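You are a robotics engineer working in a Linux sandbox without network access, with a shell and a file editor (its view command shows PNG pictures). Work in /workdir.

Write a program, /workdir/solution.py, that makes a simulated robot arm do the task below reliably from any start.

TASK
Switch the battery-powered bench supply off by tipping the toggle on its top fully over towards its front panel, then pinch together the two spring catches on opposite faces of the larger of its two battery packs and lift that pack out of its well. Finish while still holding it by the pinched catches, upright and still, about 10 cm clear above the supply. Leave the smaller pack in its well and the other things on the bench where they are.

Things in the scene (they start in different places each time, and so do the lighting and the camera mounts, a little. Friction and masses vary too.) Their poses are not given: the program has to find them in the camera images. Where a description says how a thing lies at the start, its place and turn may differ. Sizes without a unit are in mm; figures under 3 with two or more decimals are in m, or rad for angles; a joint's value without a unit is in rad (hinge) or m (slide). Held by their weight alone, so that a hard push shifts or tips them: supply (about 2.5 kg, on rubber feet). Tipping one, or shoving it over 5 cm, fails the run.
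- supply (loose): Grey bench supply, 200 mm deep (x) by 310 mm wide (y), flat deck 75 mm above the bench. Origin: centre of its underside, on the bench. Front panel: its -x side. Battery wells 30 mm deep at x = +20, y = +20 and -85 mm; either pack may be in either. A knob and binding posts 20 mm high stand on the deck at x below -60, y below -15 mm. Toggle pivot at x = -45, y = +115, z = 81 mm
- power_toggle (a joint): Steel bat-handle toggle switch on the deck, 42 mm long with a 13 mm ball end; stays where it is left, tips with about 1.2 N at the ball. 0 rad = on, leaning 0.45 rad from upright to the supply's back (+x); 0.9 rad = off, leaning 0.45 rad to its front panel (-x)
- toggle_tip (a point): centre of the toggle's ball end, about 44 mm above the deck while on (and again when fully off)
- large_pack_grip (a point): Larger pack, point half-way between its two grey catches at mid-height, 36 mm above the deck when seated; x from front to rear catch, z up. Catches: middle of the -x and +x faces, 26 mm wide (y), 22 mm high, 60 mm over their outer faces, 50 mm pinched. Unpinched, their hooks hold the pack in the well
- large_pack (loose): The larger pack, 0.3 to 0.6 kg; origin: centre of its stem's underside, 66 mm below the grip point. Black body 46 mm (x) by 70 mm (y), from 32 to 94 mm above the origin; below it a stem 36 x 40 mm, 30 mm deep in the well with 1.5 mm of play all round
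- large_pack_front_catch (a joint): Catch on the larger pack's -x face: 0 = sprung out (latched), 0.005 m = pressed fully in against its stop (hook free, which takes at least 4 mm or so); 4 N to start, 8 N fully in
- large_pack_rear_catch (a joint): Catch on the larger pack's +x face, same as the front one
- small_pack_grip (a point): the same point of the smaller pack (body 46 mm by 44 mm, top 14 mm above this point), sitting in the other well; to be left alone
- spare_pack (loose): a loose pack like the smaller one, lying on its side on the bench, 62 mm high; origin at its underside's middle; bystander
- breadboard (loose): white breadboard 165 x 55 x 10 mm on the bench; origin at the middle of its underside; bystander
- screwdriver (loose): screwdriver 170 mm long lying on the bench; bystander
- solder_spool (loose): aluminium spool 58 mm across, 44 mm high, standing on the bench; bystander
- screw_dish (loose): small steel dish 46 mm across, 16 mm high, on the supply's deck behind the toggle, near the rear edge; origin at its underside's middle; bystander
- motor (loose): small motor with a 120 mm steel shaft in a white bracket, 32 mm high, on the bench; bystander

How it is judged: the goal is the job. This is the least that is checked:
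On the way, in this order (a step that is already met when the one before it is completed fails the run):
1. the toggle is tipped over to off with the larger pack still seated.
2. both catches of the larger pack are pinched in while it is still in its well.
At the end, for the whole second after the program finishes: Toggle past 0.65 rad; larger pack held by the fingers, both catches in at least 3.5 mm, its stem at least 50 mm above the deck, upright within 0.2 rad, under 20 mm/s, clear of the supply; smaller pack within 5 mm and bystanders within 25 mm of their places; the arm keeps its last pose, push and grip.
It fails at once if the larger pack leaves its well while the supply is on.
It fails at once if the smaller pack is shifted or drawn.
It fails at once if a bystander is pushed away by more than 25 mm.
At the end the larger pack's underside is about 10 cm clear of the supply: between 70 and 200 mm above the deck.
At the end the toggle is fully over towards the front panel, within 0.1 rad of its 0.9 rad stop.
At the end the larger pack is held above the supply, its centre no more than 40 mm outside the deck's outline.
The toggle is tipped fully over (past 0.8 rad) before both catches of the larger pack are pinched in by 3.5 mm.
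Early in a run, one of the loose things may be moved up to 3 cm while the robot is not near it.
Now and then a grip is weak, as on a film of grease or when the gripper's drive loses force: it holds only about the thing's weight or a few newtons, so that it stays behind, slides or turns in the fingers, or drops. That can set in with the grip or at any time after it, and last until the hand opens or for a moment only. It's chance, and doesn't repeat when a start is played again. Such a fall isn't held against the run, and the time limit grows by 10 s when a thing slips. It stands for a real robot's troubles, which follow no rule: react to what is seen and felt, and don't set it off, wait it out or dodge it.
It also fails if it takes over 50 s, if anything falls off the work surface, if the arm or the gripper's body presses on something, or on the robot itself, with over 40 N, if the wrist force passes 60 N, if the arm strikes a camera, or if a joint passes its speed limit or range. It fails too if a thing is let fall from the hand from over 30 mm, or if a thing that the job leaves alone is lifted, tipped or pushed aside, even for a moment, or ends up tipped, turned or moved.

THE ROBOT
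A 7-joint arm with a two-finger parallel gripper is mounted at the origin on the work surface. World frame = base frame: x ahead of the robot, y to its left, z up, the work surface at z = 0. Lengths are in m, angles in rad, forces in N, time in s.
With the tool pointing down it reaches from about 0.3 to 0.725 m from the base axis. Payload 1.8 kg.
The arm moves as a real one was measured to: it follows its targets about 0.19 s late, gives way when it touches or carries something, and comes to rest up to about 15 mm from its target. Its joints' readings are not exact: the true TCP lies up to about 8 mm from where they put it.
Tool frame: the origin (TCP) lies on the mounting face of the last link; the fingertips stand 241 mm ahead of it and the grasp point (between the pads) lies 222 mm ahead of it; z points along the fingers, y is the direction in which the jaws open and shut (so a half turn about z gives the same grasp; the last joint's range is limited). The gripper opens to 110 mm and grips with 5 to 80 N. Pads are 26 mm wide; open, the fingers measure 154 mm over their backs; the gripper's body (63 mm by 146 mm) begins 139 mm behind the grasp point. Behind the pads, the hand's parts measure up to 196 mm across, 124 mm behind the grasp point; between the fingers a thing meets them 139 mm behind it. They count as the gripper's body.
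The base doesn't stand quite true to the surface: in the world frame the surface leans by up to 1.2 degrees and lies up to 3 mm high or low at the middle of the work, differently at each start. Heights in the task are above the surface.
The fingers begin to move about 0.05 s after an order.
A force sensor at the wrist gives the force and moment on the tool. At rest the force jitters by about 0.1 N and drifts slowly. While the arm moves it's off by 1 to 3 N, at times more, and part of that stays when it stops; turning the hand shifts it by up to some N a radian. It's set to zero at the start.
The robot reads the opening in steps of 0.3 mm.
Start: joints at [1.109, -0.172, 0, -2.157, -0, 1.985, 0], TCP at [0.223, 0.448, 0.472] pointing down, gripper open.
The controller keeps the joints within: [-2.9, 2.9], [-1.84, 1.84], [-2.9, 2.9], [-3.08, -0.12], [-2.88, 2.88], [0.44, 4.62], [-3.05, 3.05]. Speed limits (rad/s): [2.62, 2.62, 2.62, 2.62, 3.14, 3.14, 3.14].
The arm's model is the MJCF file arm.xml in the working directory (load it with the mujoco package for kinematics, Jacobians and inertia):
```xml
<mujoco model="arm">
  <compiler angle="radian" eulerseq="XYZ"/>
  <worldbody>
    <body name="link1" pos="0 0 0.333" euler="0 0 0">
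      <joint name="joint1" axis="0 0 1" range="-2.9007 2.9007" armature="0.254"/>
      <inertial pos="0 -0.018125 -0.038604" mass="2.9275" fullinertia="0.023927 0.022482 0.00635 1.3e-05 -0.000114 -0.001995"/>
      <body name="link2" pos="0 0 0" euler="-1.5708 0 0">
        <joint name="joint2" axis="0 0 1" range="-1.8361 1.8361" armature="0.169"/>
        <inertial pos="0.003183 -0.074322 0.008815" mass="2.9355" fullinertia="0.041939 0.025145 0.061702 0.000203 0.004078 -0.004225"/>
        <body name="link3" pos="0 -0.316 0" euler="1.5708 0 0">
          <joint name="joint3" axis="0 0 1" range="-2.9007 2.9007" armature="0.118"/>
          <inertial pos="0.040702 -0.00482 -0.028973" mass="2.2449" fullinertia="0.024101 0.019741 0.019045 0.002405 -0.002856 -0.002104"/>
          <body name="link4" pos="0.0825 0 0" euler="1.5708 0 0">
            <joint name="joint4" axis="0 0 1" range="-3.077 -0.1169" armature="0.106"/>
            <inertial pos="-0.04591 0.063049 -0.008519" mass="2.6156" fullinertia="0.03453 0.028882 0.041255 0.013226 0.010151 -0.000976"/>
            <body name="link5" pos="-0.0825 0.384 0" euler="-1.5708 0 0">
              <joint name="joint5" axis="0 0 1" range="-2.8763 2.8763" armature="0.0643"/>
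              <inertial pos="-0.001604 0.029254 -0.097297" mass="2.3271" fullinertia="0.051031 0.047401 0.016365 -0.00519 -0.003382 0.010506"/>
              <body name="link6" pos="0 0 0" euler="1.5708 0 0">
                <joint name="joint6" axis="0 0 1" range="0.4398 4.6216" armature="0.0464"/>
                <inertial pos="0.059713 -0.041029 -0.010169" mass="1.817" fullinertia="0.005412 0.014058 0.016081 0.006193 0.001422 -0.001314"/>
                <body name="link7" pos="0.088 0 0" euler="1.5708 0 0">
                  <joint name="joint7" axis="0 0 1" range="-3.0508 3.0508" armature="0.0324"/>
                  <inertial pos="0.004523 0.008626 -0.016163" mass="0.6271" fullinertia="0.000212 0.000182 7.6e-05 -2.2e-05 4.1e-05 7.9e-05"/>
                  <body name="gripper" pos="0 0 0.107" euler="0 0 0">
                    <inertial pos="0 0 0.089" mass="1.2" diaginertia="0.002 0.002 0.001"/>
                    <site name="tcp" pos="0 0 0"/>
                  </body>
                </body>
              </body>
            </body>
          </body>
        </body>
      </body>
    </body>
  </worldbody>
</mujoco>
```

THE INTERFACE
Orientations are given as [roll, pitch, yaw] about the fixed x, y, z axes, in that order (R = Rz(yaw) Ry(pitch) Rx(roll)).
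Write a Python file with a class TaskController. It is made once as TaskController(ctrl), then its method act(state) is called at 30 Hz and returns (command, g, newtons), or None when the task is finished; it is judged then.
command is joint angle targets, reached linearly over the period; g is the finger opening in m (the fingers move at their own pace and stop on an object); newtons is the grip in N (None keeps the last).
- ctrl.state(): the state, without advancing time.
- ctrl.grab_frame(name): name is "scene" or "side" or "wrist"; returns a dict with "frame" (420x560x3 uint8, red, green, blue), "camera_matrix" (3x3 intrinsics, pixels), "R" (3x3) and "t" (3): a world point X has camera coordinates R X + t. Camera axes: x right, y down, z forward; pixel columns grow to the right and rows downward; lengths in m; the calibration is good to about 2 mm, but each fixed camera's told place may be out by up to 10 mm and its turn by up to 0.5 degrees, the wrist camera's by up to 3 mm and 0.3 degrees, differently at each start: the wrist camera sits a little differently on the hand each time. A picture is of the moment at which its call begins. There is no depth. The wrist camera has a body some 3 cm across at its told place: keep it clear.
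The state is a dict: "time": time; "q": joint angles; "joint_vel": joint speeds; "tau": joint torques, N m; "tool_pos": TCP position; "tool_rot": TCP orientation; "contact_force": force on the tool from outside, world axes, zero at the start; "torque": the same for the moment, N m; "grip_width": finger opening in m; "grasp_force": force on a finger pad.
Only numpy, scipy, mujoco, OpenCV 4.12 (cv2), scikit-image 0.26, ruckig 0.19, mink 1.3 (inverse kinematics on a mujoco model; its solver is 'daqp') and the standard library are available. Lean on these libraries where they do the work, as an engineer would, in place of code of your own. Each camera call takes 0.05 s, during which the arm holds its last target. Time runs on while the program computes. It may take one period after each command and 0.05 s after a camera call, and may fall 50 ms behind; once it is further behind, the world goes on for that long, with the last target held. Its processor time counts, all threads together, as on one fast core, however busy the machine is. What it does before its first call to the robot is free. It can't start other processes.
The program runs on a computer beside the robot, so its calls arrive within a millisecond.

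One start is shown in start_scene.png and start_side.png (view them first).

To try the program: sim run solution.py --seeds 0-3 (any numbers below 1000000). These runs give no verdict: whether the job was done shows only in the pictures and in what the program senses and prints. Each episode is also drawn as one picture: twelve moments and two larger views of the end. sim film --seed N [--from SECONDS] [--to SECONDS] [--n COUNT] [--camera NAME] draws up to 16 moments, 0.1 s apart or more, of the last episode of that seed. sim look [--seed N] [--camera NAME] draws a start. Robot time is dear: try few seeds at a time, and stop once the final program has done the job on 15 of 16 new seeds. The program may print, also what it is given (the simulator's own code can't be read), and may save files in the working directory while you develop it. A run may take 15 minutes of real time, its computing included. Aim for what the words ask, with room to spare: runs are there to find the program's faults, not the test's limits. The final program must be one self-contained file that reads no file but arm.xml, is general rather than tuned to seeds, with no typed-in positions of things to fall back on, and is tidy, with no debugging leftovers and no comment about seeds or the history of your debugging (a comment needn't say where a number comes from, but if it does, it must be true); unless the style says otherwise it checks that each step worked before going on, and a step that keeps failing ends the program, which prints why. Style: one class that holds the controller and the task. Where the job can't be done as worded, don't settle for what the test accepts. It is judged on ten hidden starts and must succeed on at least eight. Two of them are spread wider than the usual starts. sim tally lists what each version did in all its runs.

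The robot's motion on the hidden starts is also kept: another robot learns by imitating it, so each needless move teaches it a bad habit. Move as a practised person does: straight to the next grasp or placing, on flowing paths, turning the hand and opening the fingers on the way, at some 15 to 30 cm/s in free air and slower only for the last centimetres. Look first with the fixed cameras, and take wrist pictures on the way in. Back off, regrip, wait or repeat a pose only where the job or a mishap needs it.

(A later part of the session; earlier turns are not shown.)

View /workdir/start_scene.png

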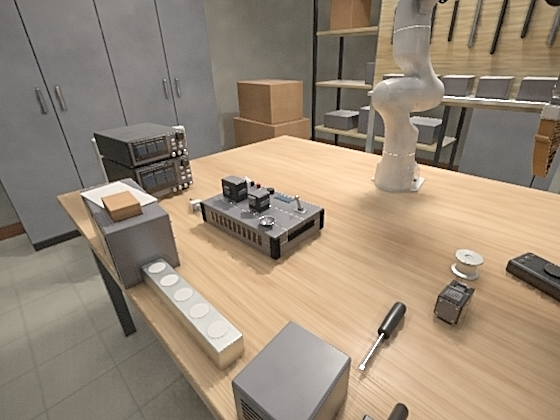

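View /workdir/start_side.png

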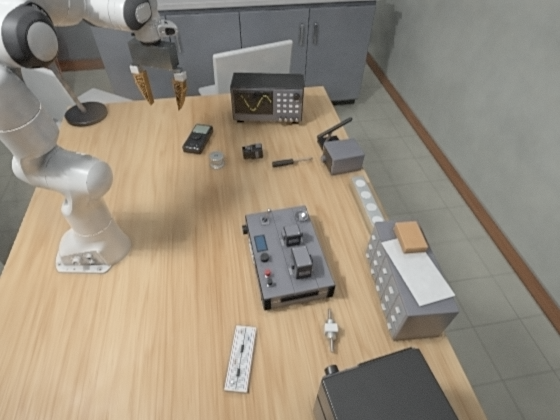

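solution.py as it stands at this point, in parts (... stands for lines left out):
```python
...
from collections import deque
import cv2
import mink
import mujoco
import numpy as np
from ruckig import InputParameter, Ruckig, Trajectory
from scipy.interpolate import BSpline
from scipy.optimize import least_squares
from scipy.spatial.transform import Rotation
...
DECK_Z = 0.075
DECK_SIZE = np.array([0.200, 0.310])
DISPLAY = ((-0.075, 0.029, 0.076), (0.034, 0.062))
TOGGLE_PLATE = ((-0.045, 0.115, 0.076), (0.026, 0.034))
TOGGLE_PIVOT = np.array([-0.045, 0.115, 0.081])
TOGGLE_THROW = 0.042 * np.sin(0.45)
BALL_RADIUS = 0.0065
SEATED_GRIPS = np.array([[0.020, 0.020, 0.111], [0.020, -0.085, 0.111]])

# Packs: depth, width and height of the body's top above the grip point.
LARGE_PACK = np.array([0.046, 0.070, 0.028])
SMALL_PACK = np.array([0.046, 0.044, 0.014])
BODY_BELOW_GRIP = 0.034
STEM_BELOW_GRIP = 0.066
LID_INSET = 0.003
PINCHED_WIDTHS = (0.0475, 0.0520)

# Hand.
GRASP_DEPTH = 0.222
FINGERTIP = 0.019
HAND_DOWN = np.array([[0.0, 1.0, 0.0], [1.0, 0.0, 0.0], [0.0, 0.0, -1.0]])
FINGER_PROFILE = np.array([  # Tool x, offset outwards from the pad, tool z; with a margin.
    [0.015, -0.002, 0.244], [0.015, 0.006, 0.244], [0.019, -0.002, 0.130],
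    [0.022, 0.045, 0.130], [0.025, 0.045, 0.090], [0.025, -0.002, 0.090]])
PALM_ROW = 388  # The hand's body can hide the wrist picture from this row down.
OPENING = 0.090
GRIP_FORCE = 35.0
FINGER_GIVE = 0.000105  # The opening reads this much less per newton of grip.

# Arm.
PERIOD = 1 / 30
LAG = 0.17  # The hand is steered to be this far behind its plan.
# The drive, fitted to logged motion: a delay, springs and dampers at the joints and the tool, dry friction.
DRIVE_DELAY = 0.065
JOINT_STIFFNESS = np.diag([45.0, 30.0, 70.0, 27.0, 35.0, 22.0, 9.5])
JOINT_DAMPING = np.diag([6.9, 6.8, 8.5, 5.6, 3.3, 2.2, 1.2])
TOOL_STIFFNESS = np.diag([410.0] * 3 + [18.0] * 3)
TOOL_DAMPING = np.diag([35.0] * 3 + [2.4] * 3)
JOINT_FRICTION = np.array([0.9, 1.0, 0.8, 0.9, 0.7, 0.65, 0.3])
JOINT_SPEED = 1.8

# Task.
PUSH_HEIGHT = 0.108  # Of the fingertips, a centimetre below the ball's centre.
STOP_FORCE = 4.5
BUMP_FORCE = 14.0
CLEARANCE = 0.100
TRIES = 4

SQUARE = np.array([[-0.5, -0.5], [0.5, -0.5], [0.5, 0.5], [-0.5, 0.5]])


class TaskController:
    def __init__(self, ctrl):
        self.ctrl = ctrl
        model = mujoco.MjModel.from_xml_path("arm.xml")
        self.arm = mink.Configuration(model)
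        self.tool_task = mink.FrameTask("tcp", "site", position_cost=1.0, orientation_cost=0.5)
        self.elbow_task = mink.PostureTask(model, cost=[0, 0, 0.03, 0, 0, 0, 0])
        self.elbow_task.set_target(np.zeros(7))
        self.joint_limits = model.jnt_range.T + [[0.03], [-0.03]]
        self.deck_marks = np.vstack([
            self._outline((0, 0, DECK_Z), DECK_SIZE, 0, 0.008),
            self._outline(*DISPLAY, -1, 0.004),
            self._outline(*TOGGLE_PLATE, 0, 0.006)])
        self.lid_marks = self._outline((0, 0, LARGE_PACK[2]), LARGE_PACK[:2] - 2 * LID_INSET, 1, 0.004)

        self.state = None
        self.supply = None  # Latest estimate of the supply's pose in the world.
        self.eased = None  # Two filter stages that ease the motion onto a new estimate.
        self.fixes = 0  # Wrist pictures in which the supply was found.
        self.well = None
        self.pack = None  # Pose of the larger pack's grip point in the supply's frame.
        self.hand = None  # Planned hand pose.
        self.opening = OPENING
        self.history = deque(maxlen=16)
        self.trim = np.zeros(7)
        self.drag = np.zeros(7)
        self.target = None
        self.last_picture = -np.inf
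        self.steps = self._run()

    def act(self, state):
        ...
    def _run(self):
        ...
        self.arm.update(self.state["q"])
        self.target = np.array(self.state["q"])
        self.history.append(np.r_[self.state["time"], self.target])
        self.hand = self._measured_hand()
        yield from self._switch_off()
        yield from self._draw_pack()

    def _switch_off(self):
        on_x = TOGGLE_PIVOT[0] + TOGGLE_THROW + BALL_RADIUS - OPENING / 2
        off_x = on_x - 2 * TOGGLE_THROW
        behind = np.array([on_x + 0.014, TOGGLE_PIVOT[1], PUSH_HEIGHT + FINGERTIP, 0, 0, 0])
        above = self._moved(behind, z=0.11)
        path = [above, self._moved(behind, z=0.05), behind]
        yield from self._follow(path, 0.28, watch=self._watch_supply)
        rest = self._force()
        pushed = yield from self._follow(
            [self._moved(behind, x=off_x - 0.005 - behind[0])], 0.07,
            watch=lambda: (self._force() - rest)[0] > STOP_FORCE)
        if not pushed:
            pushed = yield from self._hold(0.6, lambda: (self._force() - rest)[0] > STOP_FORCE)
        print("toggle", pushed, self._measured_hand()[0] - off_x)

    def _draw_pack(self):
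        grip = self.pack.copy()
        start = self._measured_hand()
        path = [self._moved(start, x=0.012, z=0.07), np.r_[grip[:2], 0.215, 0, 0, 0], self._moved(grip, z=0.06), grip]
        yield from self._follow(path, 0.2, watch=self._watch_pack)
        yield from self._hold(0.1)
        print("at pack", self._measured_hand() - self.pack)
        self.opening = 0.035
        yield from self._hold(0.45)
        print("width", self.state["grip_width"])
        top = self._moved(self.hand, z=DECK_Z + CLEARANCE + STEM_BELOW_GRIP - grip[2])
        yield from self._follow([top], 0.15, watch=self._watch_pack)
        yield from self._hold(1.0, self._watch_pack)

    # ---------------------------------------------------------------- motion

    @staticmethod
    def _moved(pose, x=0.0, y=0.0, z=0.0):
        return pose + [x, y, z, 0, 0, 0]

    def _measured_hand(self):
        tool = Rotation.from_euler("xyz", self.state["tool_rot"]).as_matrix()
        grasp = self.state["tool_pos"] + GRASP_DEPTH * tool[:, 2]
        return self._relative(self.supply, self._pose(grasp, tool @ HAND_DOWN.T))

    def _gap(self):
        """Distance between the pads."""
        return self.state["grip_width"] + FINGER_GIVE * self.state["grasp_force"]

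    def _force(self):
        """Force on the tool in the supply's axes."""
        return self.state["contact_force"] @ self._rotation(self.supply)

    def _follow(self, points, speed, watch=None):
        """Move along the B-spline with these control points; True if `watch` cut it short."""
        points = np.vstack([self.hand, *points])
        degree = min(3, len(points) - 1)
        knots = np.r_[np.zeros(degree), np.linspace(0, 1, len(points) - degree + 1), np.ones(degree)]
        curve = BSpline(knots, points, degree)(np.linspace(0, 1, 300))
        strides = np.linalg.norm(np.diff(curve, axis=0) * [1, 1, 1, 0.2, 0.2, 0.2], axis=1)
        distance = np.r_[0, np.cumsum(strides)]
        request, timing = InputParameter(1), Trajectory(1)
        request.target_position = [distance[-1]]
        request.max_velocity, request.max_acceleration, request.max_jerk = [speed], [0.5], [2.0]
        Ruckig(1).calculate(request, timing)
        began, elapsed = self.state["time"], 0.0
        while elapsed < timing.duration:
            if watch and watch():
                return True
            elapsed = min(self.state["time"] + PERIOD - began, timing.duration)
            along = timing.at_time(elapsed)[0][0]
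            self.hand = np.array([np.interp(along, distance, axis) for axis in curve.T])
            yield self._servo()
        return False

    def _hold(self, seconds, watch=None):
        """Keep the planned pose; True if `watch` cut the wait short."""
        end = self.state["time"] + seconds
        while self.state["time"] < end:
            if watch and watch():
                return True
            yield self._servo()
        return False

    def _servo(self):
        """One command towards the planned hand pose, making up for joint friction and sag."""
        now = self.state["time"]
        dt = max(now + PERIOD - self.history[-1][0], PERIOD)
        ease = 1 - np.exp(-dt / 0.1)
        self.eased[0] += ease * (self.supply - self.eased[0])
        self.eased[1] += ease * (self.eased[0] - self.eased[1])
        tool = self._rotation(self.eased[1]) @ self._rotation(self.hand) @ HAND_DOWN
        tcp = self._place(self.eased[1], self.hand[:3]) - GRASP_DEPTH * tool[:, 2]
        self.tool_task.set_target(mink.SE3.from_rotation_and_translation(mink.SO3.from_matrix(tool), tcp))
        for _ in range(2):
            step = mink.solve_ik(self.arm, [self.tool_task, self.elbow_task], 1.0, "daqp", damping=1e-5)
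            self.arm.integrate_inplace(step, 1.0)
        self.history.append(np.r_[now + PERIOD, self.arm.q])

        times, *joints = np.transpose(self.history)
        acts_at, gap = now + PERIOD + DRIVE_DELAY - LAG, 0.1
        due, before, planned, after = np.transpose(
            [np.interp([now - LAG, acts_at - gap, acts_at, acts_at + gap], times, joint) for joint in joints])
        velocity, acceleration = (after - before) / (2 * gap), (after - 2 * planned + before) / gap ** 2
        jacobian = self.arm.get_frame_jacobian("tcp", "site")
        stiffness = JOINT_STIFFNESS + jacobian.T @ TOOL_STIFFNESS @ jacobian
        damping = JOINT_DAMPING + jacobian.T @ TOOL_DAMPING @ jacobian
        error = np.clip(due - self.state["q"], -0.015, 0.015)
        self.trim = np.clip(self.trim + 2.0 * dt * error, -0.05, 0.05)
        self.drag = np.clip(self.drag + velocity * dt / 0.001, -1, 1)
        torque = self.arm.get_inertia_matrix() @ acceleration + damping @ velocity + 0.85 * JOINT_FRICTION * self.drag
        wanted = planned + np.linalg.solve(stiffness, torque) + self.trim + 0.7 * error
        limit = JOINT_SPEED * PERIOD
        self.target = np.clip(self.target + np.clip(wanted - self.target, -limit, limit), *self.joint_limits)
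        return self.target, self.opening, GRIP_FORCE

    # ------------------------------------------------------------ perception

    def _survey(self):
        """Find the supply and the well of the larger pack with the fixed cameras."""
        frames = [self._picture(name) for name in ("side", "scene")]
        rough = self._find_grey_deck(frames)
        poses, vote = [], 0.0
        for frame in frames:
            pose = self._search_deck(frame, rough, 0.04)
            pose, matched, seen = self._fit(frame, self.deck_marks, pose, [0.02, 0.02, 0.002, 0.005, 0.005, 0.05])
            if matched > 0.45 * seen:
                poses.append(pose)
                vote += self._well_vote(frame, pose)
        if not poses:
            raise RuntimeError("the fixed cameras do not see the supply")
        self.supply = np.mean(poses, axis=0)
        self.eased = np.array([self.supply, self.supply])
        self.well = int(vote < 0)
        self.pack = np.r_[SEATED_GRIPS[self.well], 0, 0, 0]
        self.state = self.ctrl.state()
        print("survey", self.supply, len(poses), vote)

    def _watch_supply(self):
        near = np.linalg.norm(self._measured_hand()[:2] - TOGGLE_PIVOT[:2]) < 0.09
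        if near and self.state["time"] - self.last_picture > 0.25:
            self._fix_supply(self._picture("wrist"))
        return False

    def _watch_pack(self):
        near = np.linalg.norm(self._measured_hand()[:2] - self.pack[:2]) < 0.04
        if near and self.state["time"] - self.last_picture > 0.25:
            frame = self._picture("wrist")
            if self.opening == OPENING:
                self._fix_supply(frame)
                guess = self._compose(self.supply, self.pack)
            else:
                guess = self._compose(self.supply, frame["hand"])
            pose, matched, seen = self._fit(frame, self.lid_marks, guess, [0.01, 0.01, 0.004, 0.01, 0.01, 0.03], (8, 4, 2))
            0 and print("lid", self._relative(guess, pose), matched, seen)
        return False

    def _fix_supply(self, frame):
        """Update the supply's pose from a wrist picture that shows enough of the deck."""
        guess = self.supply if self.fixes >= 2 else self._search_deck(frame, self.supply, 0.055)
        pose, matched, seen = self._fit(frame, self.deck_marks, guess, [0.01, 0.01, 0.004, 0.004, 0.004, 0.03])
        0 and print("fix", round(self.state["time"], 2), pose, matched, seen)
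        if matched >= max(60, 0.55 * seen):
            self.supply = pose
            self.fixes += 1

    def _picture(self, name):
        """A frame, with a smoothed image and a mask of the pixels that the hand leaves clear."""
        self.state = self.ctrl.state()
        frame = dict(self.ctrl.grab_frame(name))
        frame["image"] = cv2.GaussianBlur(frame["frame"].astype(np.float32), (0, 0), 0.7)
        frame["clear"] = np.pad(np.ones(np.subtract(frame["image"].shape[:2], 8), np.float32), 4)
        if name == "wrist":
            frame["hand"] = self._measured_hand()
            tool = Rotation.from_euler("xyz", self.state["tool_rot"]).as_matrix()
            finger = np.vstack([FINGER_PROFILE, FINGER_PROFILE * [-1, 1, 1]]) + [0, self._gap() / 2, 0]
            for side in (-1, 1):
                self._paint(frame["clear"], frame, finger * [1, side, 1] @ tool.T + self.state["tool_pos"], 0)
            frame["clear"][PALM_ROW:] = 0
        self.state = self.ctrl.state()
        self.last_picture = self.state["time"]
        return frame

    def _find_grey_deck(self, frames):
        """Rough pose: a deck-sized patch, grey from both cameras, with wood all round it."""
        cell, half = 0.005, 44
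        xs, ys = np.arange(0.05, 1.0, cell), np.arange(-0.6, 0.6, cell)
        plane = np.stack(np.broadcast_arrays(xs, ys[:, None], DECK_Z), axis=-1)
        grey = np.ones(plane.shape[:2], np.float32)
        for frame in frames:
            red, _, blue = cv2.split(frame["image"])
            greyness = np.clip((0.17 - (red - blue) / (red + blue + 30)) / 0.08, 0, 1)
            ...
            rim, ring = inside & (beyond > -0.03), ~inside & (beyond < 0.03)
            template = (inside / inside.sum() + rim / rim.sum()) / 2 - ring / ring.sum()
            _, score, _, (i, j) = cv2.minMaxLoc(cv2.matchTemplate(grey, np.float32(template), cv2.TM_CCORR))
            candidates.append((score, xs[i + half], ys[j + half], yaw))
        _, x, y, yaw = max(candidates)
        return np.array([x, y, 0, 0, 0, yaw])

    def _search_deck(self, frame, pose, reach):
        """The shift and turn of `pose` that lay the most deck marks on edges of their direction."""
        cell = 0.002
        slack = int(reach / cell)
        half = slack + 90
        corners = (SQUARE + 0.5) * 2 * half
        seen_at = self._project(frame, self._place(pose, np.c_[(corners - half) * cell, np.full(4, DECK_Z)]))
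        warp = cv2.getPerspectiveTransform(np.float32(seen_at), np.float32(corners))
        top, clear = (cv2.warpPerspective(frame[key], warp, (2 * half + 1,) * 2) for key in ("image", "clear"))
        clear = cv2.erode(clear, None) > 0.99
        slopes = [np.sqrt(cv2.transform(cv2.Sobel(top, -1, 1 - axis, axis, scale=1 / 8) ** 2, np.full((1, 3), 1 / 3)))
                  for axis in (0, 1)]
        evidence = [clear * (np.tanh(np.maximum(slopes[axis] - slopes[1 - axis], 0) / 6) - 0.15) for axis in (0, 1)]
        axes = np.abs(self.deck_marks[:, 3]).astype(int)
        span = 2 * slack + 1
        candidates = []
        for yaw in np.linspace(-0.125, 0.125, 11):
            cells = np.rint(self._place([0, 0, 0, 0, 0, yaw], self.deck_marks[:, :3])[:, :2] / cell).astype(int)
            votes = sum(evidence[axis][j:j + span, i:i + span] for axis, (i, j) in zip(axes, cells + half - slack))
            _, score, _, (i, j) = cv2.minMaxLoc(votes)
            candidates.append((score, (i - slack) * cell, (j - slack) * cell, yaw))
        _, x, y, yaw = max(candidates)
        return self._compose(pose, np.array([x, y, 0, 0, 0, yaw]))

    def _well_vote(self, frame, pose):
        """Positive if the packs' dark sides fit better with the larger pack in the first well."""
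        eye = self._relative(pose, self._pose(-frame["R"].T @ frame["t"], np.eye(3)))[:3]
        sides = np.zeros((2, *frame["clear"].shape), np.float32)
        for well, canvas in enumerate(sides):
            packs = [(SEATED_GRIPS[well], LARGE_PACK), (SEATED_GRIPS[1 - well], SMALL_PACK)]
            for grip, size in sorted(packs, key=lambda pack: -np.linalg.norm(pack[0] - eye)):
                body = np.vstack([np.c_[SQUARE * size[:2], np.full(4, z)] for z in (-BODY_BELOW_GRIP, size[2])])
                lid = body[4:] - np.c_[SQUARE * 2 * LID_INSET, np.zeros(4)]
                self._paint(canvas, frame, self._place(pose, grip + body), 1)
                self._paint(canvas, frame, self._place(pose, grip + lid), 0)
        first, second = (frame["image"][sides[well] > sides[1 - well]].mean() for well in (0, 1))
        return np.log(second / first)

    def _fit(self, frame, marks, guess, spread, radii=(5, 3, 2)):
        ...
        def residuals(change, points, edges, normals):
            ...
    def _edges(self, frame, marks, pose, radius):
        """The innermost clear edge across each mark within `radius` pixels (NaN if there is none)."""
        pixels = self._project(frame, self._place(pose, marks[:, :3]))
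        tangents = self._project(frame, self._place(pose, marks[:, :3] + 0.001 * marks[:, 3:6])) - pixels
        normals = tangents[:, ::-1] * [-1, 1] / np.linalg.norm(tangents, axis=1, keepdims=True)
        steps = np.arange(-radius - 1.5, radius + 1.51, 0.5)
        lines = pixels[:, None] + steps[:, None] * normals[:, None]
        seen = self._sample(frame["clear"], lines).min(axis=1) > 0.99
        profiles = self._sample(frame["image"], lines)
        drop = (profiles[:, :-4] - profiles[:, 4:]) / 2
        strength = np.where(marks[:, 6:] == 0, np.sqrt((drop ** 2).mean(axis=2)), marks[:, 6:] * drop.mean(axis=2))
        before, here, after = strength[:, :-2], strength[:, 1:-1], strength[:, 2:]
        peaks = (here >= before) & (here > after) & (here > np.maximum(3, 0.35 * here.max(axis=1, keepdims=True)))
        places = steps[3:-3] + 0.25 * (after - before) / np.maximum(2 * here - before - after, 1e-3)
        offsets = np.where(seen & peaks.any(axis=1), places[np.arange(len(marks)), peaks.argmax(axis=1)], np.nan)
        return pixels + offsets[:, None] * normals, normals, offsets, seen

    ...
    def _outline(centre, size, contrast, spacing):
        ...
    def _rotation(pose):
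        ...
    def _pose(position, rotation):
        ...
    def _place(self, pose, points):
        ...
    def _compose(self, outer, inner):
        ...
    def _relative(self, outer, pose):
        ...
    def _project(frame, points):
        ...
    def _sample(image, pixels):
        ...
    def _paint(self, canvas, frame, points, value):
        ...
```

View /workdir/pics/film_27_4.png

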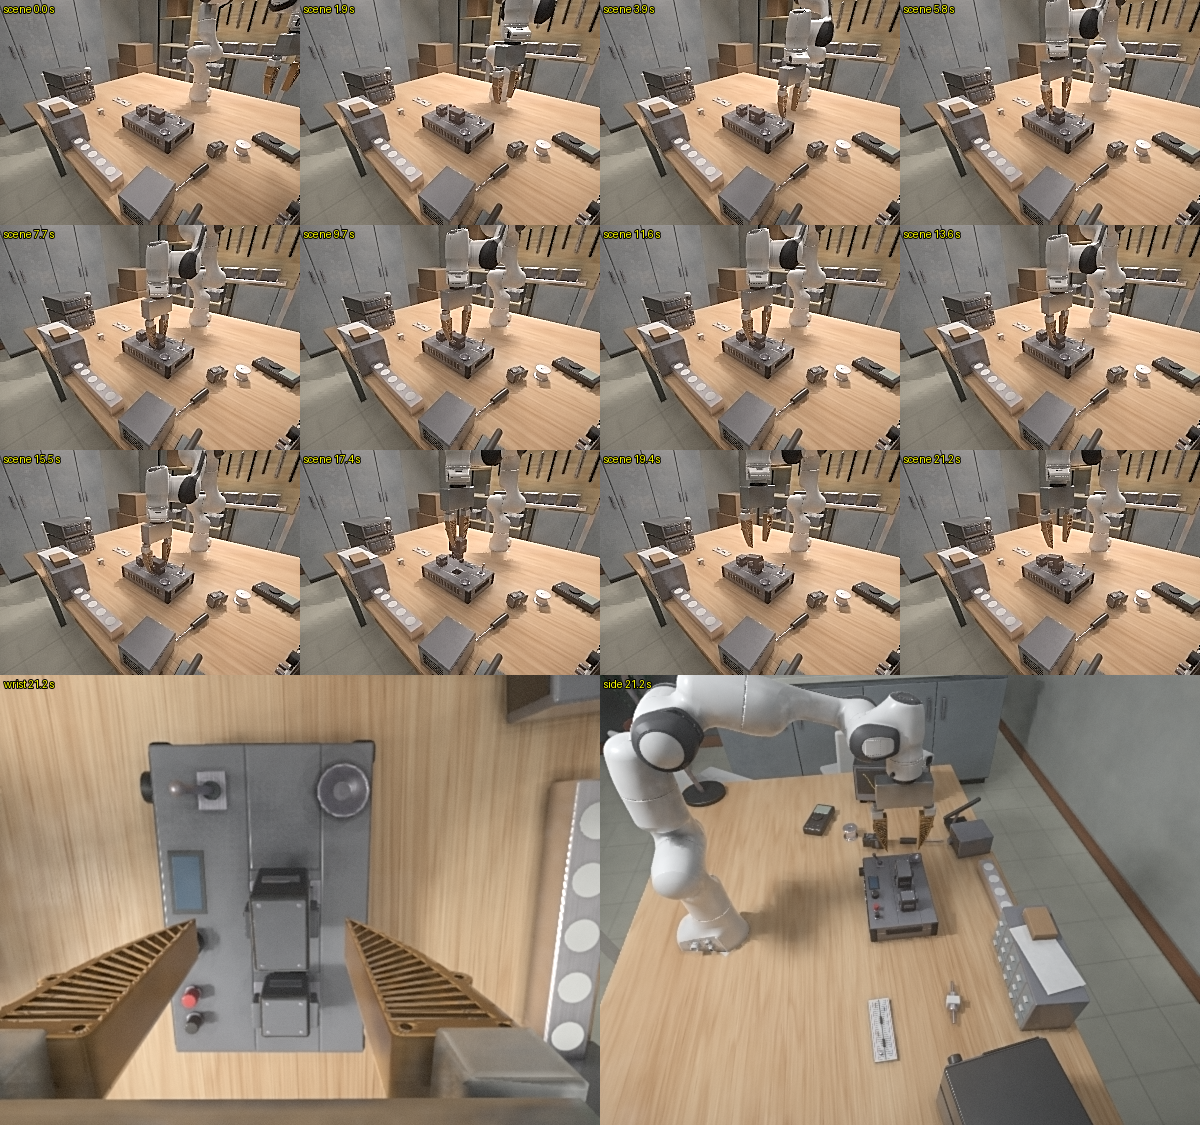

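```bash
cd /workdir; python - <<'E'
s=open('solution.py').read()
def between(a,b,new):
    global s
    i=s.index(a); j=s.index(b,i); s=s[:i]+new+s[j:]
def rep(a,b):
    global s
    assert a in s,a
    s=s.replace(a,b)
rep("PINCHED_WIDTHS = (0.0475, 0.0520)","PINCHED_WIDTHS = (0.0443, 0.0480)  # As read through the soft pads; the bare body reads 43 mm.")
rep("\nFINGER_GIVE = 0.000105  # The opening reads this much less per newton of grip.","")
rep("OPENING = 0.090\n","OPEN, SHUT = 0.090, 0.035\n")
rep("STOP_FORCE = 4.5\n","STOP_FORCE = 2.0  # Grasp force at the toggle's stop, about twice that while it tips.\n")
rep("CLEARANCE = 0.100\n","SAFE_HEIGHT = 0.170  # The hand goes no lower than this until the wrist camera has seen its goal.\nCLEARANCE = 0.100\n")
rep("self.opening = OPENING","self.opening = OPEN")
between("        self.fixes = 0","        self.hand = None",'''        self.well = None  # Index of the larger pack's well.
        self.pack = None  # Pose of the larger pack's grip point in the supply's frame.
        self.seat = None  # The same when it was first pinched.
        self.in_hand = None  # The same in the hand's frame.
        self.sighted = False  # Whether the wrist camera has seen the present goal.
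        self.tare = np.zeros(3)
''')
between("    def _switch_off","    # ---------------------------------------------------------------- motion",'''    def _switch_off(self):
        """Come down astride the toggle and draw it to its stop with the rear finger's pad."""
        touch_x = TOGGLE_PIVOT[0] + TOGGLE_THROW + BALL_RADIUS - OPEN / 2
        stop_x = touch_x - 2 * TOGGLE_THROW
        behind = np.array([touch_x + 0.014, TOGGLE_PIVOT[1], PUSH_HEIGHT + FINGERTIP, 0, 0, 0])
        above = self._moved(behind, z=0.11)
        for attempt in range(TRIES):
            if attempt:
                yield from self._follow([self._moved(self._measured_hand(), x=0.01, z=0.06), above], 0.2)
            self.sighted = False
            trouble = yield from self._follow([above, self._moved(behind, z=0.05), behind], 0.28, self._watch_supply)
            if not trouble:
                felt = yield from self._follow([np.r_[stop_x - 0.022, behind[1:]]], 0.07, self._feel_stop)
                felt = felt or (yield from self._hold(0.5, self._feel_stop))
                short = self._measured_hand()[0] - stop_x
                if felt and abs(short) < 0.006:
                    return
                trouble = f"it stopped {short * 1000:.0f} mm short of off" if felt else "its stop was not felt"
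            print(f"Toggle, try {attempt + 1}: {trouble}")
        raise RuntimeError(f"could not tip the toggle: {trouble}")

    def _draw_pack(self):
        for attempt in range(TRIES):
            trouble = yield from self._reach_pack()
            if not trouble:
                trouble = (yield from self._pinch()) or (yield from self._lift())
                if not trouble:
                    print("The supply is off and the larger pack is held above it.")
                    return
            print(f"Pack, try {attempt + 1}: {trouble}")
            if self.opening == SHUT:
                yield from self._put_back()
            yield from self._find_pack()
        raise RuntimeError(f"could not draw the pack: {trouble}")

    def _reach_pack(self):
        """Bring the open fingers down beside the catches; returns the trouble, if any."""
        hand, aim = self._measured_hand(), self.pack
        path = [aim]
        if np.linalg.norm(hand[:2] - aim[:2]) > 0.008:
            top = max(hand[2], aim[2] + 0.104)
            path = [np.r_[hand[0] + 0.012, hand[1], top - 0.018, 0, 0, 0], np.r_[aim[:2], top, aim[3:]],
                    self._compose(aim, np.array([0, 0, 0.06, 0, 0, 0])), aim]
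        self.sighted = self.seat is not None
        trouble = yield from self._follow(path, 0.2, self._watch_pack)
        if not trouble and np.linalg.norm(self.pack[:3] - aim[:3]) > 0.005:
            trouble = yield from self._follow([self.pack], 0.1, self._feel_bump)
        if trouble:
            return trouble
        arrived = yield from self._hold(1.0, lambda: np.linalg.norm((self._measured_hand() - self.hand)[:3]) < 0.004)
        return None if arrived else "the hand did not reach the catches"

    def _pinch(self):
        self.tare = self._force()
        self.opening, self.in_hand = SHUT, np.zeros(6)
        pinched = yield from self._hold(0.8, self._pinching)
        yield from self._hold(0.07)
        if not (pinched and self._pinching()):
            return f"the catches did not go in (opening {self.state['grip_width'] * 1000:.0f} mm)"
        self.in_hand = self._see_in_hand()
        if self.in_hand is None:
            self.in_hand = np.zeros(6)
            return "the pack is not seen between the fingers"
        self.pack = self._compose(self._measured_hand(), self.in_hand)
        if self.seat is None:
            self.seat = self.pack
        return None

    def _lift(self):
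        """Draw the pack straight up, and come to rest with it over its well."""
        rise = DECK_Z + CLEARANCE + STEM_BELOW_GRIP - SEATED_GRIPS[self.well, 2]
        gripped_at = self.in_hand

        def watch():
            return self._watch_grip(gripped_at)

        path = [self._moved(self._measured_hand(), z=0.04), self._hand_for(self._moved(self.seat, z=rise))]
        trouble = (yield from self._follow(path, 0.15, watch)) or (yield from self._hold(0.5, watch))
        if not trouble and abs(self._measured_hand()[2] - self.hand[2]) > 0.015:
            return "the hand did not reach its height"
        return trouble

    def _put_back(self):
        """Lower a badly held pack into its well, so that it does not fall, and open the hand."""
        in_hand = self._see_in_hand() if self.state["grip_width"] > SHUT + 0.004 else None
        if in_hand is not None:
            self.in_hand = in_hand
            if self.seat is not None:
                yield from self._insert()
        self.opening = OPEN
        if not (yield from self._hold(1.5, lambda: self.state["grip_width"] > OPEN - 0.004)):
            raise RuntimeError("the fingers do not open")

    def _insert(self):
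        def height():
            return self._compose(self._measured_hand(), self.in_hand)[2] - self.seat[2]

        def landed():
            self._track_in_hand()
            return self.state["grip_width"] < SHUT + 0.004 or self._force()[2] - self.tare[2] > 3.0

        if height() > 0.045:
            yield from self._follow([self._hand_for(self._moved(self.seat, z=0.036))], 0.25, landed)
        for x, y in 0.003 * np.array([[0, 0], [1, 0], [-1, 0], [0, 1], [0, -1]]):
            if height() > 0.005:
                yield from self._follow([self._hand_for(self._moved(self.seat, x, y))], 0.06, landed)
                yield from self._hold(LAG, landed)
            print("insert", x, y, height(), self._force())
            if height() < 0.022 or self.state["grip_width"] < SHUT + 0.004:
                return
            yield from self._follow([self._hand_for(self._moved(self.seat, z=0.038))], 0.06)
        raise RuntimeError("the slipped pack does not go back into its well")

    def _find_pack(self):
        """Look for the pack again: where it was put down or fell, or else in the other well."""
        for attempt in range(2):
            if attempt:
                hand = self._measured_hand()
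                lookout = np.r_[SEATED_GRIPS[self.well, :2], 0.235, 0, 0, 0]
                yield from self._follow([np.r_[hand[:2], lookout[2:]], lookout], 0.2)
            yield from self._hold(0.3)
            frame = self._picture("wrist")
            if self.seat is None:
                self._fix_supply(frame, search=True)
            for well in [self.well] if self.seat is not None else [self.well, 1 - self.well]:
                seated = np.r_[SEATED_GRIPS[well], 0, 0, 0]
                guesses = [seated + [0, 0, z, 0, 0, yaw] for z in np.arange(0, 0.033, 0.008) for yaw in (0, -0.2, 0.2)]
                pack = self._see_pack(frame, guesses, 0.035, [0.01, 0.01, 0.01, 0.08, 0.08, 0.1])
                if pack is not None:
                    self.well, self.pack = well, pack
                    print("found", pack)
                    return
        raise RuntimeError("the larger pack is not standing in or by its well")

    def _hand_for(self, pack):
        """The hand pose that puts the held pack at this pose."""
        return self._compose(pack, self._relative(self.in_hand, np.zeros(6)))

    # ---------------------------------------------------------------- checks

    def _watch_supply(self):
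        near = np.linalg.norm(self._measured_hand()[:2] - TOGGLE_PIVOT[:2]) < 0.12
        if near and self._picture_due():
            self.sighted |= self._fix_supply(self._picture("wrist"), search=True)
        if self.hand[2] < SAFE_HEIGHT - 0.015 and not self.sighted:
            return "the wrist camera does not see the supply"
        return self._feel_bump()

    def _watch_pack(self):
        near = np.linalg.norm(self._measured_hand()[:2] - self.pack[:2]) < 0.045
        if near and self.seat is None and self._picture_due():
            frame = self._picture("wrist")
            self._fix_supply(frame, search=False)
            pack = self._see_pack(frame, [self.pack], 0.008, [0.01, 0.01, 0.002, 0.005, 0.005, 0.02])
            if pack is not None:
                self.pack, self.sighted = pack, True
        if near and self.hand[2] < SAFE_HEIGHT - 0.015 and not self.sighted:
            return "the wrist camera does not see the larger pack"
        return self._feel_bump() if near else None

    def _watch_grip(self, gripped_at):
        if not self._pinching():
            return f"the pinch gave way (opening {self.state['grip_width'] * 1000:.0f} mm)"
        if np.linalg.norm(self._force() - self.tare) > BUMP_FORCE + 4:
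            return "the pack is caught in its well"
        self._track_in_hand()
        slip = self._relative(gripped_at, self.in_hand)
        if np.linalg.norm(slip[:3]) > 0.006 or abs(slip[3]) > 0.12:
            return "the pack slipped in the fingers"
        return None

    def _pinching(self):
        low, high = PINCHED_WIDTHS
        return low < self.state["grip_width"] < high and self.state["grasp_force"] > 0.5 * GRIP_FORCE

    def _feel_stop(self):
        return self.state["grasp_force"] > STOP_FORCE

    def _feel_bump(self):
        return "the hand bumped into something" if np.linalg.norm(self._force()) > BUMP_FORCE else None

''')
between("    def _gap(self)","    def _force","")
rep('''[0, self._gap() / 2, 0]''','''[0, self.state["grip_width"] / 2, 0]''')
rep('''        if name == "wrist":
            frame["hand"] = self._measured_hand()
''','''        frame["hand"] = self._measured_hand() if name == "wrist" else None
        if name == "wrist" and self.opening == OPEN:
''')
rep('''control points; True if `watch` cut it short."""''','''control points; stops early with whatever `watch` reports."""''')
between("        began, elapsed =","    def _servo",'''        clock, elapsed = self.state["time"], 0.0
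        while elapsed < timing.duration:
            if report := watch and watch():
                return report
            catching_up = np.linalg.norm(self.eased[0, :3] - self.eased[1, :3])
            pace = 1 / (1 + (catching_up / 0.006) ** 2)  # Slower while a large correction is eased in.
            elapsed = min(elapsed + pace * (self.state["time"] + PERIOD - clock), timing.duration)
            clock = self.state["time"] + PERIOD
            along = timing.at_time(elapsed)[0][0]
            self.hand = np.array([np.interp(along, distance, axis) for axis in curve.T])
            yield self._servo()
        return None

    def _hold(self, seconds, watch=None):
        """Keep the planned pose; stops early with whatever `watch` reports."""
        end = self.state["time"] + seconds
        while self.state["time"] < end:
            if report := watch and watch():
                return report
            yield self._servo()
        return None

''')
rep("pose = self._search_deck(frame, rough, 0.04)","pose = self._search(frame, self.deck_marks, [rough], 0.04, 0.002)")
rep('''        print("survey", self.supply, len(poses), vote)\n''','')
between("    def _watch_supply(self):\n        near = np.linalg.norm(self._measured_hand()[:2] - TOGGLE_PIVOT[:2]) < 0.09","    def _picture(",'''    def _fix_supply(self, frame, search):
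        """Update the supply's pose if the wrist picture shows enough of the deck."""
        guess = self._search(frame, self.deck_marks, [self.supply], 0.055, 0.002) if search else self.supply
        pose, matched, seen = self._fit(frame, self.deck_marks, guess, [0.01, 0.01, 0.004, 0.004, 0.004, 0.03])
        good = matched >= max(60, 0.55 * seen)
        if good:
            self.supply = pose
        return good

    def _see_pack(self, frame, guesses, reach, spread):
        """The larger pack's pose in the supply's frame, from its grey lid, or None."""
        guesses = [self._compose(self.supply, guess) for guess in guesses]
        guess = self._search(frame, self.lid_marks, guesses, reach, 0.001)
        pose, matched, _ = self._fit(frame, self.lid_marks, guess, spread, (3, 2))
        return self._relative(self.supply, pose) if matched > 0.7 * len(self.lid_marks) else None

    def _see_in_hand(self):
        frame = self._picture("wrist")
        guesses = [self._compose(frame["hand"], self._moved(self.in_hand, z=z)) for z in (0, 0.005, -0.005, -0.012, -0.02)]
        pack = self._see_pack(frame, guesses, 0.014, [0.01, 0.01, 0.01, 0.03, 0.003, 0.01])
        return None if pack is None else self._relative(frame["hand"], pack)

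    def _track_in_hand(self):
        if self._picture_due() and (in_hand := self._see_in_hand()) is not None:
            self.in_hand = in_hand

    def _picture_due(self):
        return self.state["time"] - self.last_picture > 0.2

''')
between("    def _search_deck","    def _well_vote",'''    def _search(self, frame, marks, guesses, reach, cell):
        """The best of the guesses, shifted and turned in the marks' plane to lay most marks on edges."""
        slack = int(reach / cell)
        span = 2 * slack + 1
        half = slack + int(np.linalg.norm(marks[:, :2], axis=1).max() / cell) + 2
        corners = (SQUARE + 0.5) * 2 * half
        plane = np.c_[(corners - half) * cell, np.full(4, marks[0, 2])]
        axes = np.abs(marks[:, 3]).astype(int)
        signs = ((marks[:, 3] - marks[:, 4]) * marks[:, 6]).astype(int)
        best_score, best = -np.inf, None
        for guess in guesses:
            seen_at = self._project(frame, self._place(guess, plane))
            warp = cv2.getPerspectiveTransform(np.float32(seen_at), np.float32(corners))
            top, clear = (cv2.warpPerspective(frame[key], warp, (2 * half + 1,) * 2) for key in ("image", "clear"))
            clear = cv2.erode(clear, None) > 0.99
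            slopes = [cv2.Sobel(top, -1, 1 - axis, axis, scale=1 / 8) for axis in (0, 1)]
            sizes = [np.sqrt(cv2.transform(slope ** 2, CHANNEL_MEAN)) for slope in slopes]
            evidence = {}
            for axis in (0, 1):
                rising = clear * np.tanh(cv2.transform(slopes[axis], CHANNEL_MEAN) / 3)
                either = clear * (np.tanh(np.maximum(sizes[axis] - sizes[1 - axis], 0) / 6) - 0.15)
                evidence.update({(axis, 1): rising, (axis, -1): -rising, (axis, 0): either})
            for yaw in np.linspace(-0.1, 0.1, 9):
                cells = np.rint(self._place([0, 0, 0, 0, 0, yaw], marks[:, :3])[:, :2] / cell).astype(int)
                votes = sum(evidence[axis, sign][j:j + span, i:i + span]
                            for axis, sign, (i, j) in zip(axes, signs, cells + half - slack))
                _, score, _, (i, j) = cv2.minMaxLoc(votes)
                if score > best_score:
                    best_score, best = score, (guess, np.array([(i - slack) * cell, (j - slack) * cell, 0, 0, 0, yaw]))
        return self._compose(*best)

''')
rep("SQUARE = np","CHANNEL_MEAN = np.full((1, 3), 1 / 3)\nSQUARE = np")
rep("np.maximum(3, 0.35 * here.max(axis=1, keepdims=True)))","floor)")
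rep("        peaks = (here","        floor = np.maximum(np.where(marks[:, 6:] == 0, 3.0, 1.0), 0.35 * here.max(axis=1, keepdims=True))\n        peaks = (here")
open('solution.py','w').write(s)
E
cat > dev/replay.py <<'E'
import sys; sys.path.insert(0,'.')
import pickle,glob,time,numpy as np,solution as S
np.set_printoptions(precision=1,suppress=True,linewidth=220,formatter={'float':lambda v:'%5.1f'%v})
class C:
    def state(s): return s.st
    def grab_frame(s,n): return s.f
for fn in sys.argv[1:] or sorted(glob.glob('data/run_*')):
    d=pickle.load(open(fn,'rb')); c=C(); T=S.TaskController(c); print(fn); T.in_hand=np.zeros(6)
    fit=T._fit; last=[0]
    def f2(*a):
        r=fit(*a); last[0]=r[1:]; return r
    T._fit=f2
    for n,st,f,sup,pack in d['F']:
        if n!='wrist': continue
        c.st,c.f=st,f; T.supply=sup; T.state=st; t=time.time(); h=T._measured_hand()
        if st['grip_width']>.07:
            T.opening=S.OPEN; fr=T._picture(n); ok=T._fix_supply(fr,h[1]>.08 and h[0]<-.03); o='fix %s %s %s'%(ok,last[0],T._relative(sup,T.supply)*1e3)
            if np.linalg.norm(h[:2]-pack[:2])<.06:
                p=T._see_pack(fr,[pack],.008,[.01,.01,.002,.005,.005,.02]); o+=' pack %s %s'%(None if p is None else (p-pack)*1e3,last[0])
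        else:
            T.opening=S.SHUT; p=T._see_in_hand(); o='inhand %s %s'%(None if p is None else p*1e3,last[0])
            if p is not None: T.in_hand=p
        print('  %.2f'%st['time'],h[:3]*1e3,o,'%.0fms'%((time.time()-t)*1e3))
E
OMP_NUM_THREADS=1 python dev/replay.py | awk '/inhand/{k++; if(k%3!=1) next} /data/{k=0} {print}'
```

```text
data/run_18338326294.pkl
  2.14 [-86.3 189.6 214.2] fix True (94, 105) [ -1.8  -4.2   4.2  -2.3   1.8  11.5] 44ms
  2.46 [-54.5 131.1 172.9] fix True (98, 121) [ -1.2   0.3  -0.2  -3.6   2.9   1.1] 21ms
  2.77 [-60.2 116.3 116.3] fix True (88, 116) [  0.4   2.3   1.8  -5.0   3.7   8.0] 22ms
  5.72 [ -1.0 -57.9 189.1] fix True (81, 121) [ -4.0  -3.1  -3.1  -1.7   2.5   0.1] pack [ -1.7  -3.0  -1.3   2.6   0.0  -5.1] (42, 52) 19ms
  6.04 [ 19.8 -84.3 140.2] fix True (81, 103) [ -1.7   0.1  -1.2  -1.5   4.0 -14.8] pack [  0.2  -2.6  -0.5   3.2   0.7   6.6] (52, 52) 19ms
  7.36 [ 21.9 -84.0 109.2] inhand [ -3.7  -4.1   9.1  63.7   0.2   0.7] (52, 52) 21ms
  8.31 [ 17.7 -85.5 191.4] inhand [ -3.6  -3.8   9.7   6.5  -0.5   4.9] (51, 52) 17ms
  9.26 [ 23.0 -86.8 236.5] inhand [ -3.6  -3.6   9.7  73.6   0.2  -1.1] (52, 52) 17ms
data/run_18341860901.pkl
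  2.34 [-123.7 155.3 208.4] fix True (71, 85) [  4.1 -15.7   7.7   1.6  -0.2 -13.2] 28ms
  2.66 [-65.4 130.6 166.5] fix True (103, 121) [ -1.2  -3.4  -3.7   3.2  -3.8 -10.8] 19ms
  2.98 [-55.5 113.9 118.3] fix True (100, 119) [ -0.7   1.5   0.2   4.8  -4.3   0.9] 23ms
  5.92 [ -2.8 -55.6 190.1] fix True (107, 120) [ -0.0  -2.6  -2.7  -1.9   0.0   0.8] pack [ -1.2  -2.5  -0.9   2.8  -0.1  -0.7] (52, 52) 18ms
  6.24 [ 17.4 -85.1 149.0] fix True (83, 103) [ -2.2   0.3  -1.4   0.6   3.3 -13.7] pack [  0.2  -1.1  -0.5   2.7   0.6  10.4] (48, 52) 21ms
  6.56 [ 19.0 -81.8 106.5] fix True (73, 89) [  0.5   1.1   2.1  -0.9   3.5   0.8] pack [ -0.4  -1.3   0.7   3.2   0.9   8.6] (42, 52) 21ms
  7.64 [ 21.9 -83.7 110.5] inhand [  0.5  -1.7   2.2  38.2   0.5   2.6] (52, 52) 16ms
  8.59 [ 18.6 -84.8 190.9] inhand [  0.5  -1.1   2.7  49.2   2.0   1.2] (52, 52) 17ms
  9.54 [ 16.1 -84.6 235.7] inhand [  0.5  -1.1   2.6  48.5   3.5   1.1] (52, 52) 17ms
data/run_18575601066.pkl
  1.98 [-110.9 171.8 212.2] fix True (83, 96) [  7.0   4.7   6.0  -0.6   1.4  -3.8] 20ms
  2.29 [-64.5 121.3 171.5] fix True (99, 124) [ -0.3  -1.7  -2.5  -1.6   0.7   0.3] 21ms
  2.61 [-49.5 113.4 132.2] fix True (92, 116) [ -0.4  -0.0  -1.5  -1.3   1.1   2.5] 24ms
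  5.72 [-10.6  43.2 197.9] fix True (104, 122) [ -0.3  -4.1  -3.8   1.7  -1.0  -2.3] pack [ -1.6  -2.7  -2.4   1.9  -0.2  -1.6] (37, 38) 19ms
  6.04 [ 20.1  22.2 159.8] fix True (88, 113) [ -0.9   1.1   0.7   1.1   1.3   4.0] pack [ -1.2  -0.0   1.3  -1.8  -0.4  -5.1] (52, 52) 18ms
  6.36 [ 17.6  17.4 112.2] fix True (100, 109) [ -0.5   1.2  -0.0   1.7   2.6  -1.2] pack [ -1.3  -0.2   1.7  -2.3  -0.5  -1.9] (50, 52) 17ms
  7.01 [ 19.7  18.4 110.0] inhand [ -0.9   2.0   1.0  44.7   0.1  -3.6] (51, 52) 16ms
  7.96 [ 20.1  20.0 187.3] inhand [ -0.8   2.3   1.8 -17.9  -0.2   0.8] (51, 52) 17ms
  8.91 [ 19.8  20.6 242.9] inhand [ -0.8   2.2   1.7 -20.2  -0.5   2.0] (51, 52) 17ms
data/run_18575661713.pkl
  2.34 [-102.8 181.1 209.4] fix True (91, 99) [  1.4  -4.1   6.9   1.9  -3.0  -2.1] 30ms
  2.66 [-60.2 128.4 169.0] fix True (102, 123) [ -0.1   1.8   0.4  -1.7   0.5   9.9] 19ms
  2.98 [-49.4 110.9 130.1] fix True (103, 117) [  0.1   0.1  -0.5   0.7  -2.6   0.3] 19ms
  6.53 [  0.6 -53.5 197.8] fix True (114, 122) [ -2.0  -3.8  -3.5   0.0   0.6  -2.1] pack [ -2.2  -2.3  -1.0   2.7  -0.0  -2.3] (52, 52) 18ms
  6.84 [ 19.7 -83.3 155.4] fix True (94, 104) [ -0.2   0.8  -0.9   0.5   0.3  -1.1] pack [ -2.3  -1.8  -0.1   2.8   0.6  -3.0] (52, 52) 18ms
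  7.16 [ 18.2 -86.1 111.9] fix True (77, 90) [  0.1   0.7   0.2  -0.6   0.6   2.5] pack [ -2.6  -1.8   0.6   4.3   1.0  -3.0] (52, 52) 28ms
  7.81 [ 19.2 -86.6 110.8] inhand [ -1.5   1.5   1.6  30.4  -0.0  -2.9] (52, 52) 17ms
  8.76 [ 19.3 -83.2 183.2] inhand [ -1.5   1.9   1.9  40.3  -0.1  -5.8] (51, 52) 28ms
  9.71 [ 20.1 -84.0 241.2] inhand [ -1.4   2.0   2.0  41.8  -0.2  -4.4] (52, 52) 17ms
data/run_18576133624.pkl
  1.91 [-109.5 175.0 214.2] fix True (67, 88) [ 13.8   0.2   0.8  -1.1   1.2   5.9] 20ms
  2.23 [-68.0 125.6 176.8] fix True (102, 125) [ -1.0   2.0   2.1  -2.3   2.1  -0.8] 23ms
  2.54 [-49.7 110.6 130.1] fix True (89, 116) [ -0.3   0.5   0.4  -1.5   0.5   0.2] 20ms
  5.42 [ -9.6  43.1 197.8] fix True (94, 121) [ -1.5  -3.9  -6.3   0.5   0.2  -0.2] pack None (36, 39) 22ms
  5.74 [ 20.6  21.6 161.1] fix True (80, 112) [ -1.9   0.5   0.0  -0.2   0.4 -15.0] pack [  0.3  -0.5   1.1   2.4   0.7   9.5] (52, 52) 21ms
  6.06 [ 18.0  18.3 112.4] fix True (73, 108) [  0.2   1.1   0.6  -0.8   1.1   1.7] pack [ -0.0  -0.9   1.5   3.8   1.0   2.7] (47, 52) 18ms
  6.71 [ 19.8  19.4 109.6] inhand [ -1.7   3.3   5.1  33.4   0.3   5.1] (51, 52) 17ms
  7.66 [ 17.3  22.0 185.0] inhand [ -1.7   3.5   5.4  38.4   0.9   6.0] (50, 52) 18ms
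  8.61 [ 19.3  21.1 242.0] inhand [ -1.8   3.4   5.1  38.1   1.6   5.7] (51, 52) 18ms
data/run_18577239087.pkl
  2.20 [-121.6 156.3 209.5] fix True (77, 89) [  2.2  -8.0   4.4  -1.9   1.8  -2.8] 21ms
  2.52 [-63.4 125.4 169.7] fix True (102, 123) [ -0.7   0.6   0.6  -1.6   1.1   1.4] 19ms
  2.83 [-48.8 111.5 128.7] fix True (101, 116) [  0.1   1.2   0.8  -1.5  -0.8   5.9] 21ms
  6.02 [ -9.6  42.3 198.2] fix True (87, 121) [ -1.6  -4.1  -6.3  -0.9   0.2  -7.4] pack None (36, 38) 22ms
  6.33 [ 19.0  21.4 161.7] fix True (77, 113) [ -1.7   0.3  -0.4  -1.2   0.9 -13.4] pack [  0.9  -0.8   0.8   2.5   0.7   9.0] (50, 52) 22ms
  6.65 [ 18.2  17.9 112.9] fix True (76, 109) [  0.1   0.9   1.1  -2.3   1.9  -0.4] pack [  0.4  -1.1   1.2   3.8   0.9   7.3] (45, 52) 20ms
  7.30 [ 19.3  20.0 109.9] inhand [ -0.8   1.9   3.9  33.2   0.9  29.7] (47, 52) 17ms
  8.25 [ 19.2  20.8 184.0] inhand [ -0.8   2.7   4.7  44.9   1.5  12.6] (52, 52) 16ms
  9.20 [ 19.7  20.7 241.3] inhand [ -0.8   2.8   4.8  48.3   1.7  11.1] (52, 52) 16ms
data/run_18591077637.pkl
  2.27 [-104.6 180.7 208.5] fix True (81, 89) [ 10.8  -8.4   7.0   2.1  -3.0  -6.3] 24ms
  2.58 [-66.3 131.0 169.9] fix True (99, 122) [ -0.6  -0.2  -1.8   1.6  -2.0   7.5] 20ms
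  2.90 [-49.5 112.3 130.9] fix True (91, 117) [ -0.0   1.2   0.4   0.8  -1.5   1.4] 20ms
  6.08 [ -9.4  43.5 198.4] fix True (112, 120) [ -0.8  -3.2  -2.3  -0.7  -2.7  -2.7] pack [ -1.3  -1.2  -2.2   1.9  -0.2   2.9] (39, 39) 19ms
  6.40 [ 19.2  21.1 158.9] fix True (101, 113) [ -2.1   1.4  -4.4  -0.8   1.0   6.1] pack [  0.1  -2.0   1.2   2.4   0.6  -4.5] (52, 52) 22ms
  6.72 [ 18.2  17.6 115.3] fix True (75, 108) [ -0.4   0.3   0.3  -1.8  -0.1  -6.8] pack [  0.2  -1.1   2.8   3.4   1.0  -0.6] (49, 52) 16ms
  7.37 [ 21.2  20.2 110.6] inhand [ -2.2   1.0   6.0 -12.6  -0.1   1.6] (50, 52) 17ms
  8.32 [ 17.1  19.8 185.7] inhand [ -2.3   1.1   5.6  45.2   0.2  -6.7] (52, 52) 16ms
  9.27 [ 19.3  18.6 242.4] inhand [ -2.3   1.1   5.5  45.5   0.2  -7.6] (52, 52) 16ms
data/run_18593145060.pkl
  2.41 [-112.0 172.1 206.8] fix True (79, 92) [  8.4 -16.0   0.8  -1.9   1.1  10.7] 23ms
  2.73 [-64.3 133.8 171.1] fix True (94, 121) [ -1.3   0.2   0.2  -1.3   1.5  -1.2] 20ms
  3.04 [-49.5 112.0 129.3] fix True (95, 116) [ -0.1   2.0   2.0  -3.1   2.2   2.1] 25ms
  5.89 [  1.4 -52.3 197.6] fix True (99, 123) [ -3.3  -3.8  -5.4  -2.2   2.0 -13.8] pack [  0.6  -2.7  -0.2   2.7   0.0   2.0] (52, 52) 19ms
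  6.21 [ 21.6 -82.7 156.9] fix True (92, 104) [ -0.7   0.8   0.5  -2.6   3.6  -5.6] pack [  0.9  -2.4  -0.1   3.1   0.6   6.4] (50, 52) 21ms
  6.53 [ 18.4 -86.2 111.0] fix True (64, 90) [  0.2  -0.9   0.9  -4.2   0.9  -5.9] pack [  1.2   0.8   1.7  -0.5   0.1  20.4] (52, 52) 17ms
  7.17 [ 22.0 -84.3 110.3] inhand [ -4.1   0.9   1.0  38.7   0.3   7.2] (52, 52) 17ms
  8.12 [ 14.9 -85.0 184.8] inhand [ -4.1   1.1   1.2  43.6   0.5   9.1] (51, 52) 17ms
  9.07 [ 19.0 -85.4 242.0] inhand [ -4.1   1.1   1.2  42.9   0.7   9.0] (52, 52) 15ms
data/run_18594451024.pkl
  1.73 [-106.1 175.9 218.4] fix True (62, 91) [  4.6   0.4   1.2  -1.7   0.5   7.6] 27ms
  2.05 [-62.7 125.9 179.8] fix True (95, 125) [ -1.5   1.2  -0.1   0.1  -1.2  11.9] 17ms
  2.37 [-48.5 112.1 132.3] fix True (89, 116) [ -1.3   0.9   0.8  -0.9   0.1  -2.1] 18ms
  4.98 [ -8.6  42.8 198.1] fix True (111, 122) [  0.2  -1.7  -2.2   1.4  -0.5  -3.5] pack None (36, 39) 17ms
  5.30 [ 19.5  20.7 158.6] fix True (98, 113) [ -2.0   0.8   0.1   1.4   0.6  -5.7] pack [ -0.0  -0.2   0.6   2.4   0.5   0.1] (48, 52) 21ms
  5.62 [ 18.3  18.5 112.4] fix True (63, 107) [ -0.6   0.7   1.0   2.1   0.1  -0.6] pack [  0.0   0.4   1.2   4.0   0.8  -2.7] (49, 52) 23ms
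  6.27 [ 20.7  18.4 109.1] inhand [ -2.5   3.6   4.7  32.1   0.1  -5.9] (52, 52) 18ms
  7.22 [ 16.0  19.4 184.6] inhand [ -2.5   4.0   4.9  39.3   0.3  -5.9] (51, 52) 17ms
  8.17 [ 19.1  20.0 241.8] inhand [ -2.5   3.8   4.9  39.1   0.4  -6.8] (52, 52) 16ms
data/run_18594473142.pkl
  2.48 [-92.8 182.8 206.5] fix True (76, 88) [ 10.5 -12.1   3.9  -0.5   1.1   2.4] 22ms
  2.79 [-63.0 132.1 167.7] fix True (97, 121) [ -1.3  -0.5  -0.6  -2.9   2.3   0.3] 20ms
  3.11 [-50.6 112.2 129.1] fix True (87, 116) [ -1.0  -0.3  -1.9  -0.6   1.0   7.5] 19ms
  6.29 [ -9.8  43.2 198.8] fix True (109, 121) [ -1.1  -1.6  -1.9  -2.6   1.2 -12.9] pack None (36, 37) 19ms
  6.61 [ 17.6  20.5 158.2] fix True (72, 111) [ -1.4  -1.1   0.2  -1.7   0.9  -7.4] pack [  0.2   1.2   0.0   2.7   0.5   4.8] (52, 52) 21ms
  6.92 [ 17.8  20.8 113.0] fix True (68, 107) [ -0.6   1.8   0.9  -1.1   2.5  -2.8] pack [  0.3   0.3   0.8   3.8   0.9   8.9] (52, 52) 17ms
  7.58 [ 19.2  18.8 108.8] inhand [ -0.2   3.0   4.3  28.2   0.1   2.5] (52, 52) 17ms
  8.53 [ 19.2  19.5 186.6] inhand [ -0.2   3.0   4.1  30.1   0.3   2.9] (52, 52) 18ms
  9.47 [ 19.8  19.8 242.9] inhand [ -0.2   3.3   4.5  35.0   0.4   2.2] (52, 52) 15ms
data/run_18661708456.pkl
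  1.90 [-109.5 175.0 214.2] fix True (64, 87) [ 13.8  -0.3   0.5  -0.4   0.6   5.4] 22ms
  2.22 [-68.0 125.8 176.9] fix True (99, 125) [ -1.0   2.6   2.3  -2.6   2.3  -0.2] 25ms
  2.53 [-49.7 110.1 130.0] fix True (87, 116) [ -0.2   0.4   0.2  -2.6   0.9   4.8] 21ms
  5.52 [-10.0  43.2 197.8] fix True (91, 121) [ -1.5  -3.6  -6.3   0.2   0.3  -1.5] pack None (36, 38) 20ms
  5.83 [ 20.4  21.6 161.1] fix True (79, 112) [ -1.9   0.5   0.3  -0.3   0.3 -13.1] pack [  0.4  -0.5   1.0   2.5   0.7   7.6] (52, 52) 22ms
  6.15 [ 17.9  18.2 112.3] fix True (76, 108) [  0.1   1.1   0.7  -1.7   1.6   1.5] pack [ -0.2  -1.3   0.9   4.0   1.0   2.3] (47, 52) 16ms
  19.77 [ 19.3  19.7 244.1] fix True (97, 152) [  0.8  -3.0  -2.5  -0.5   0.4   3.0] pack None (26, 52) 21ms
```

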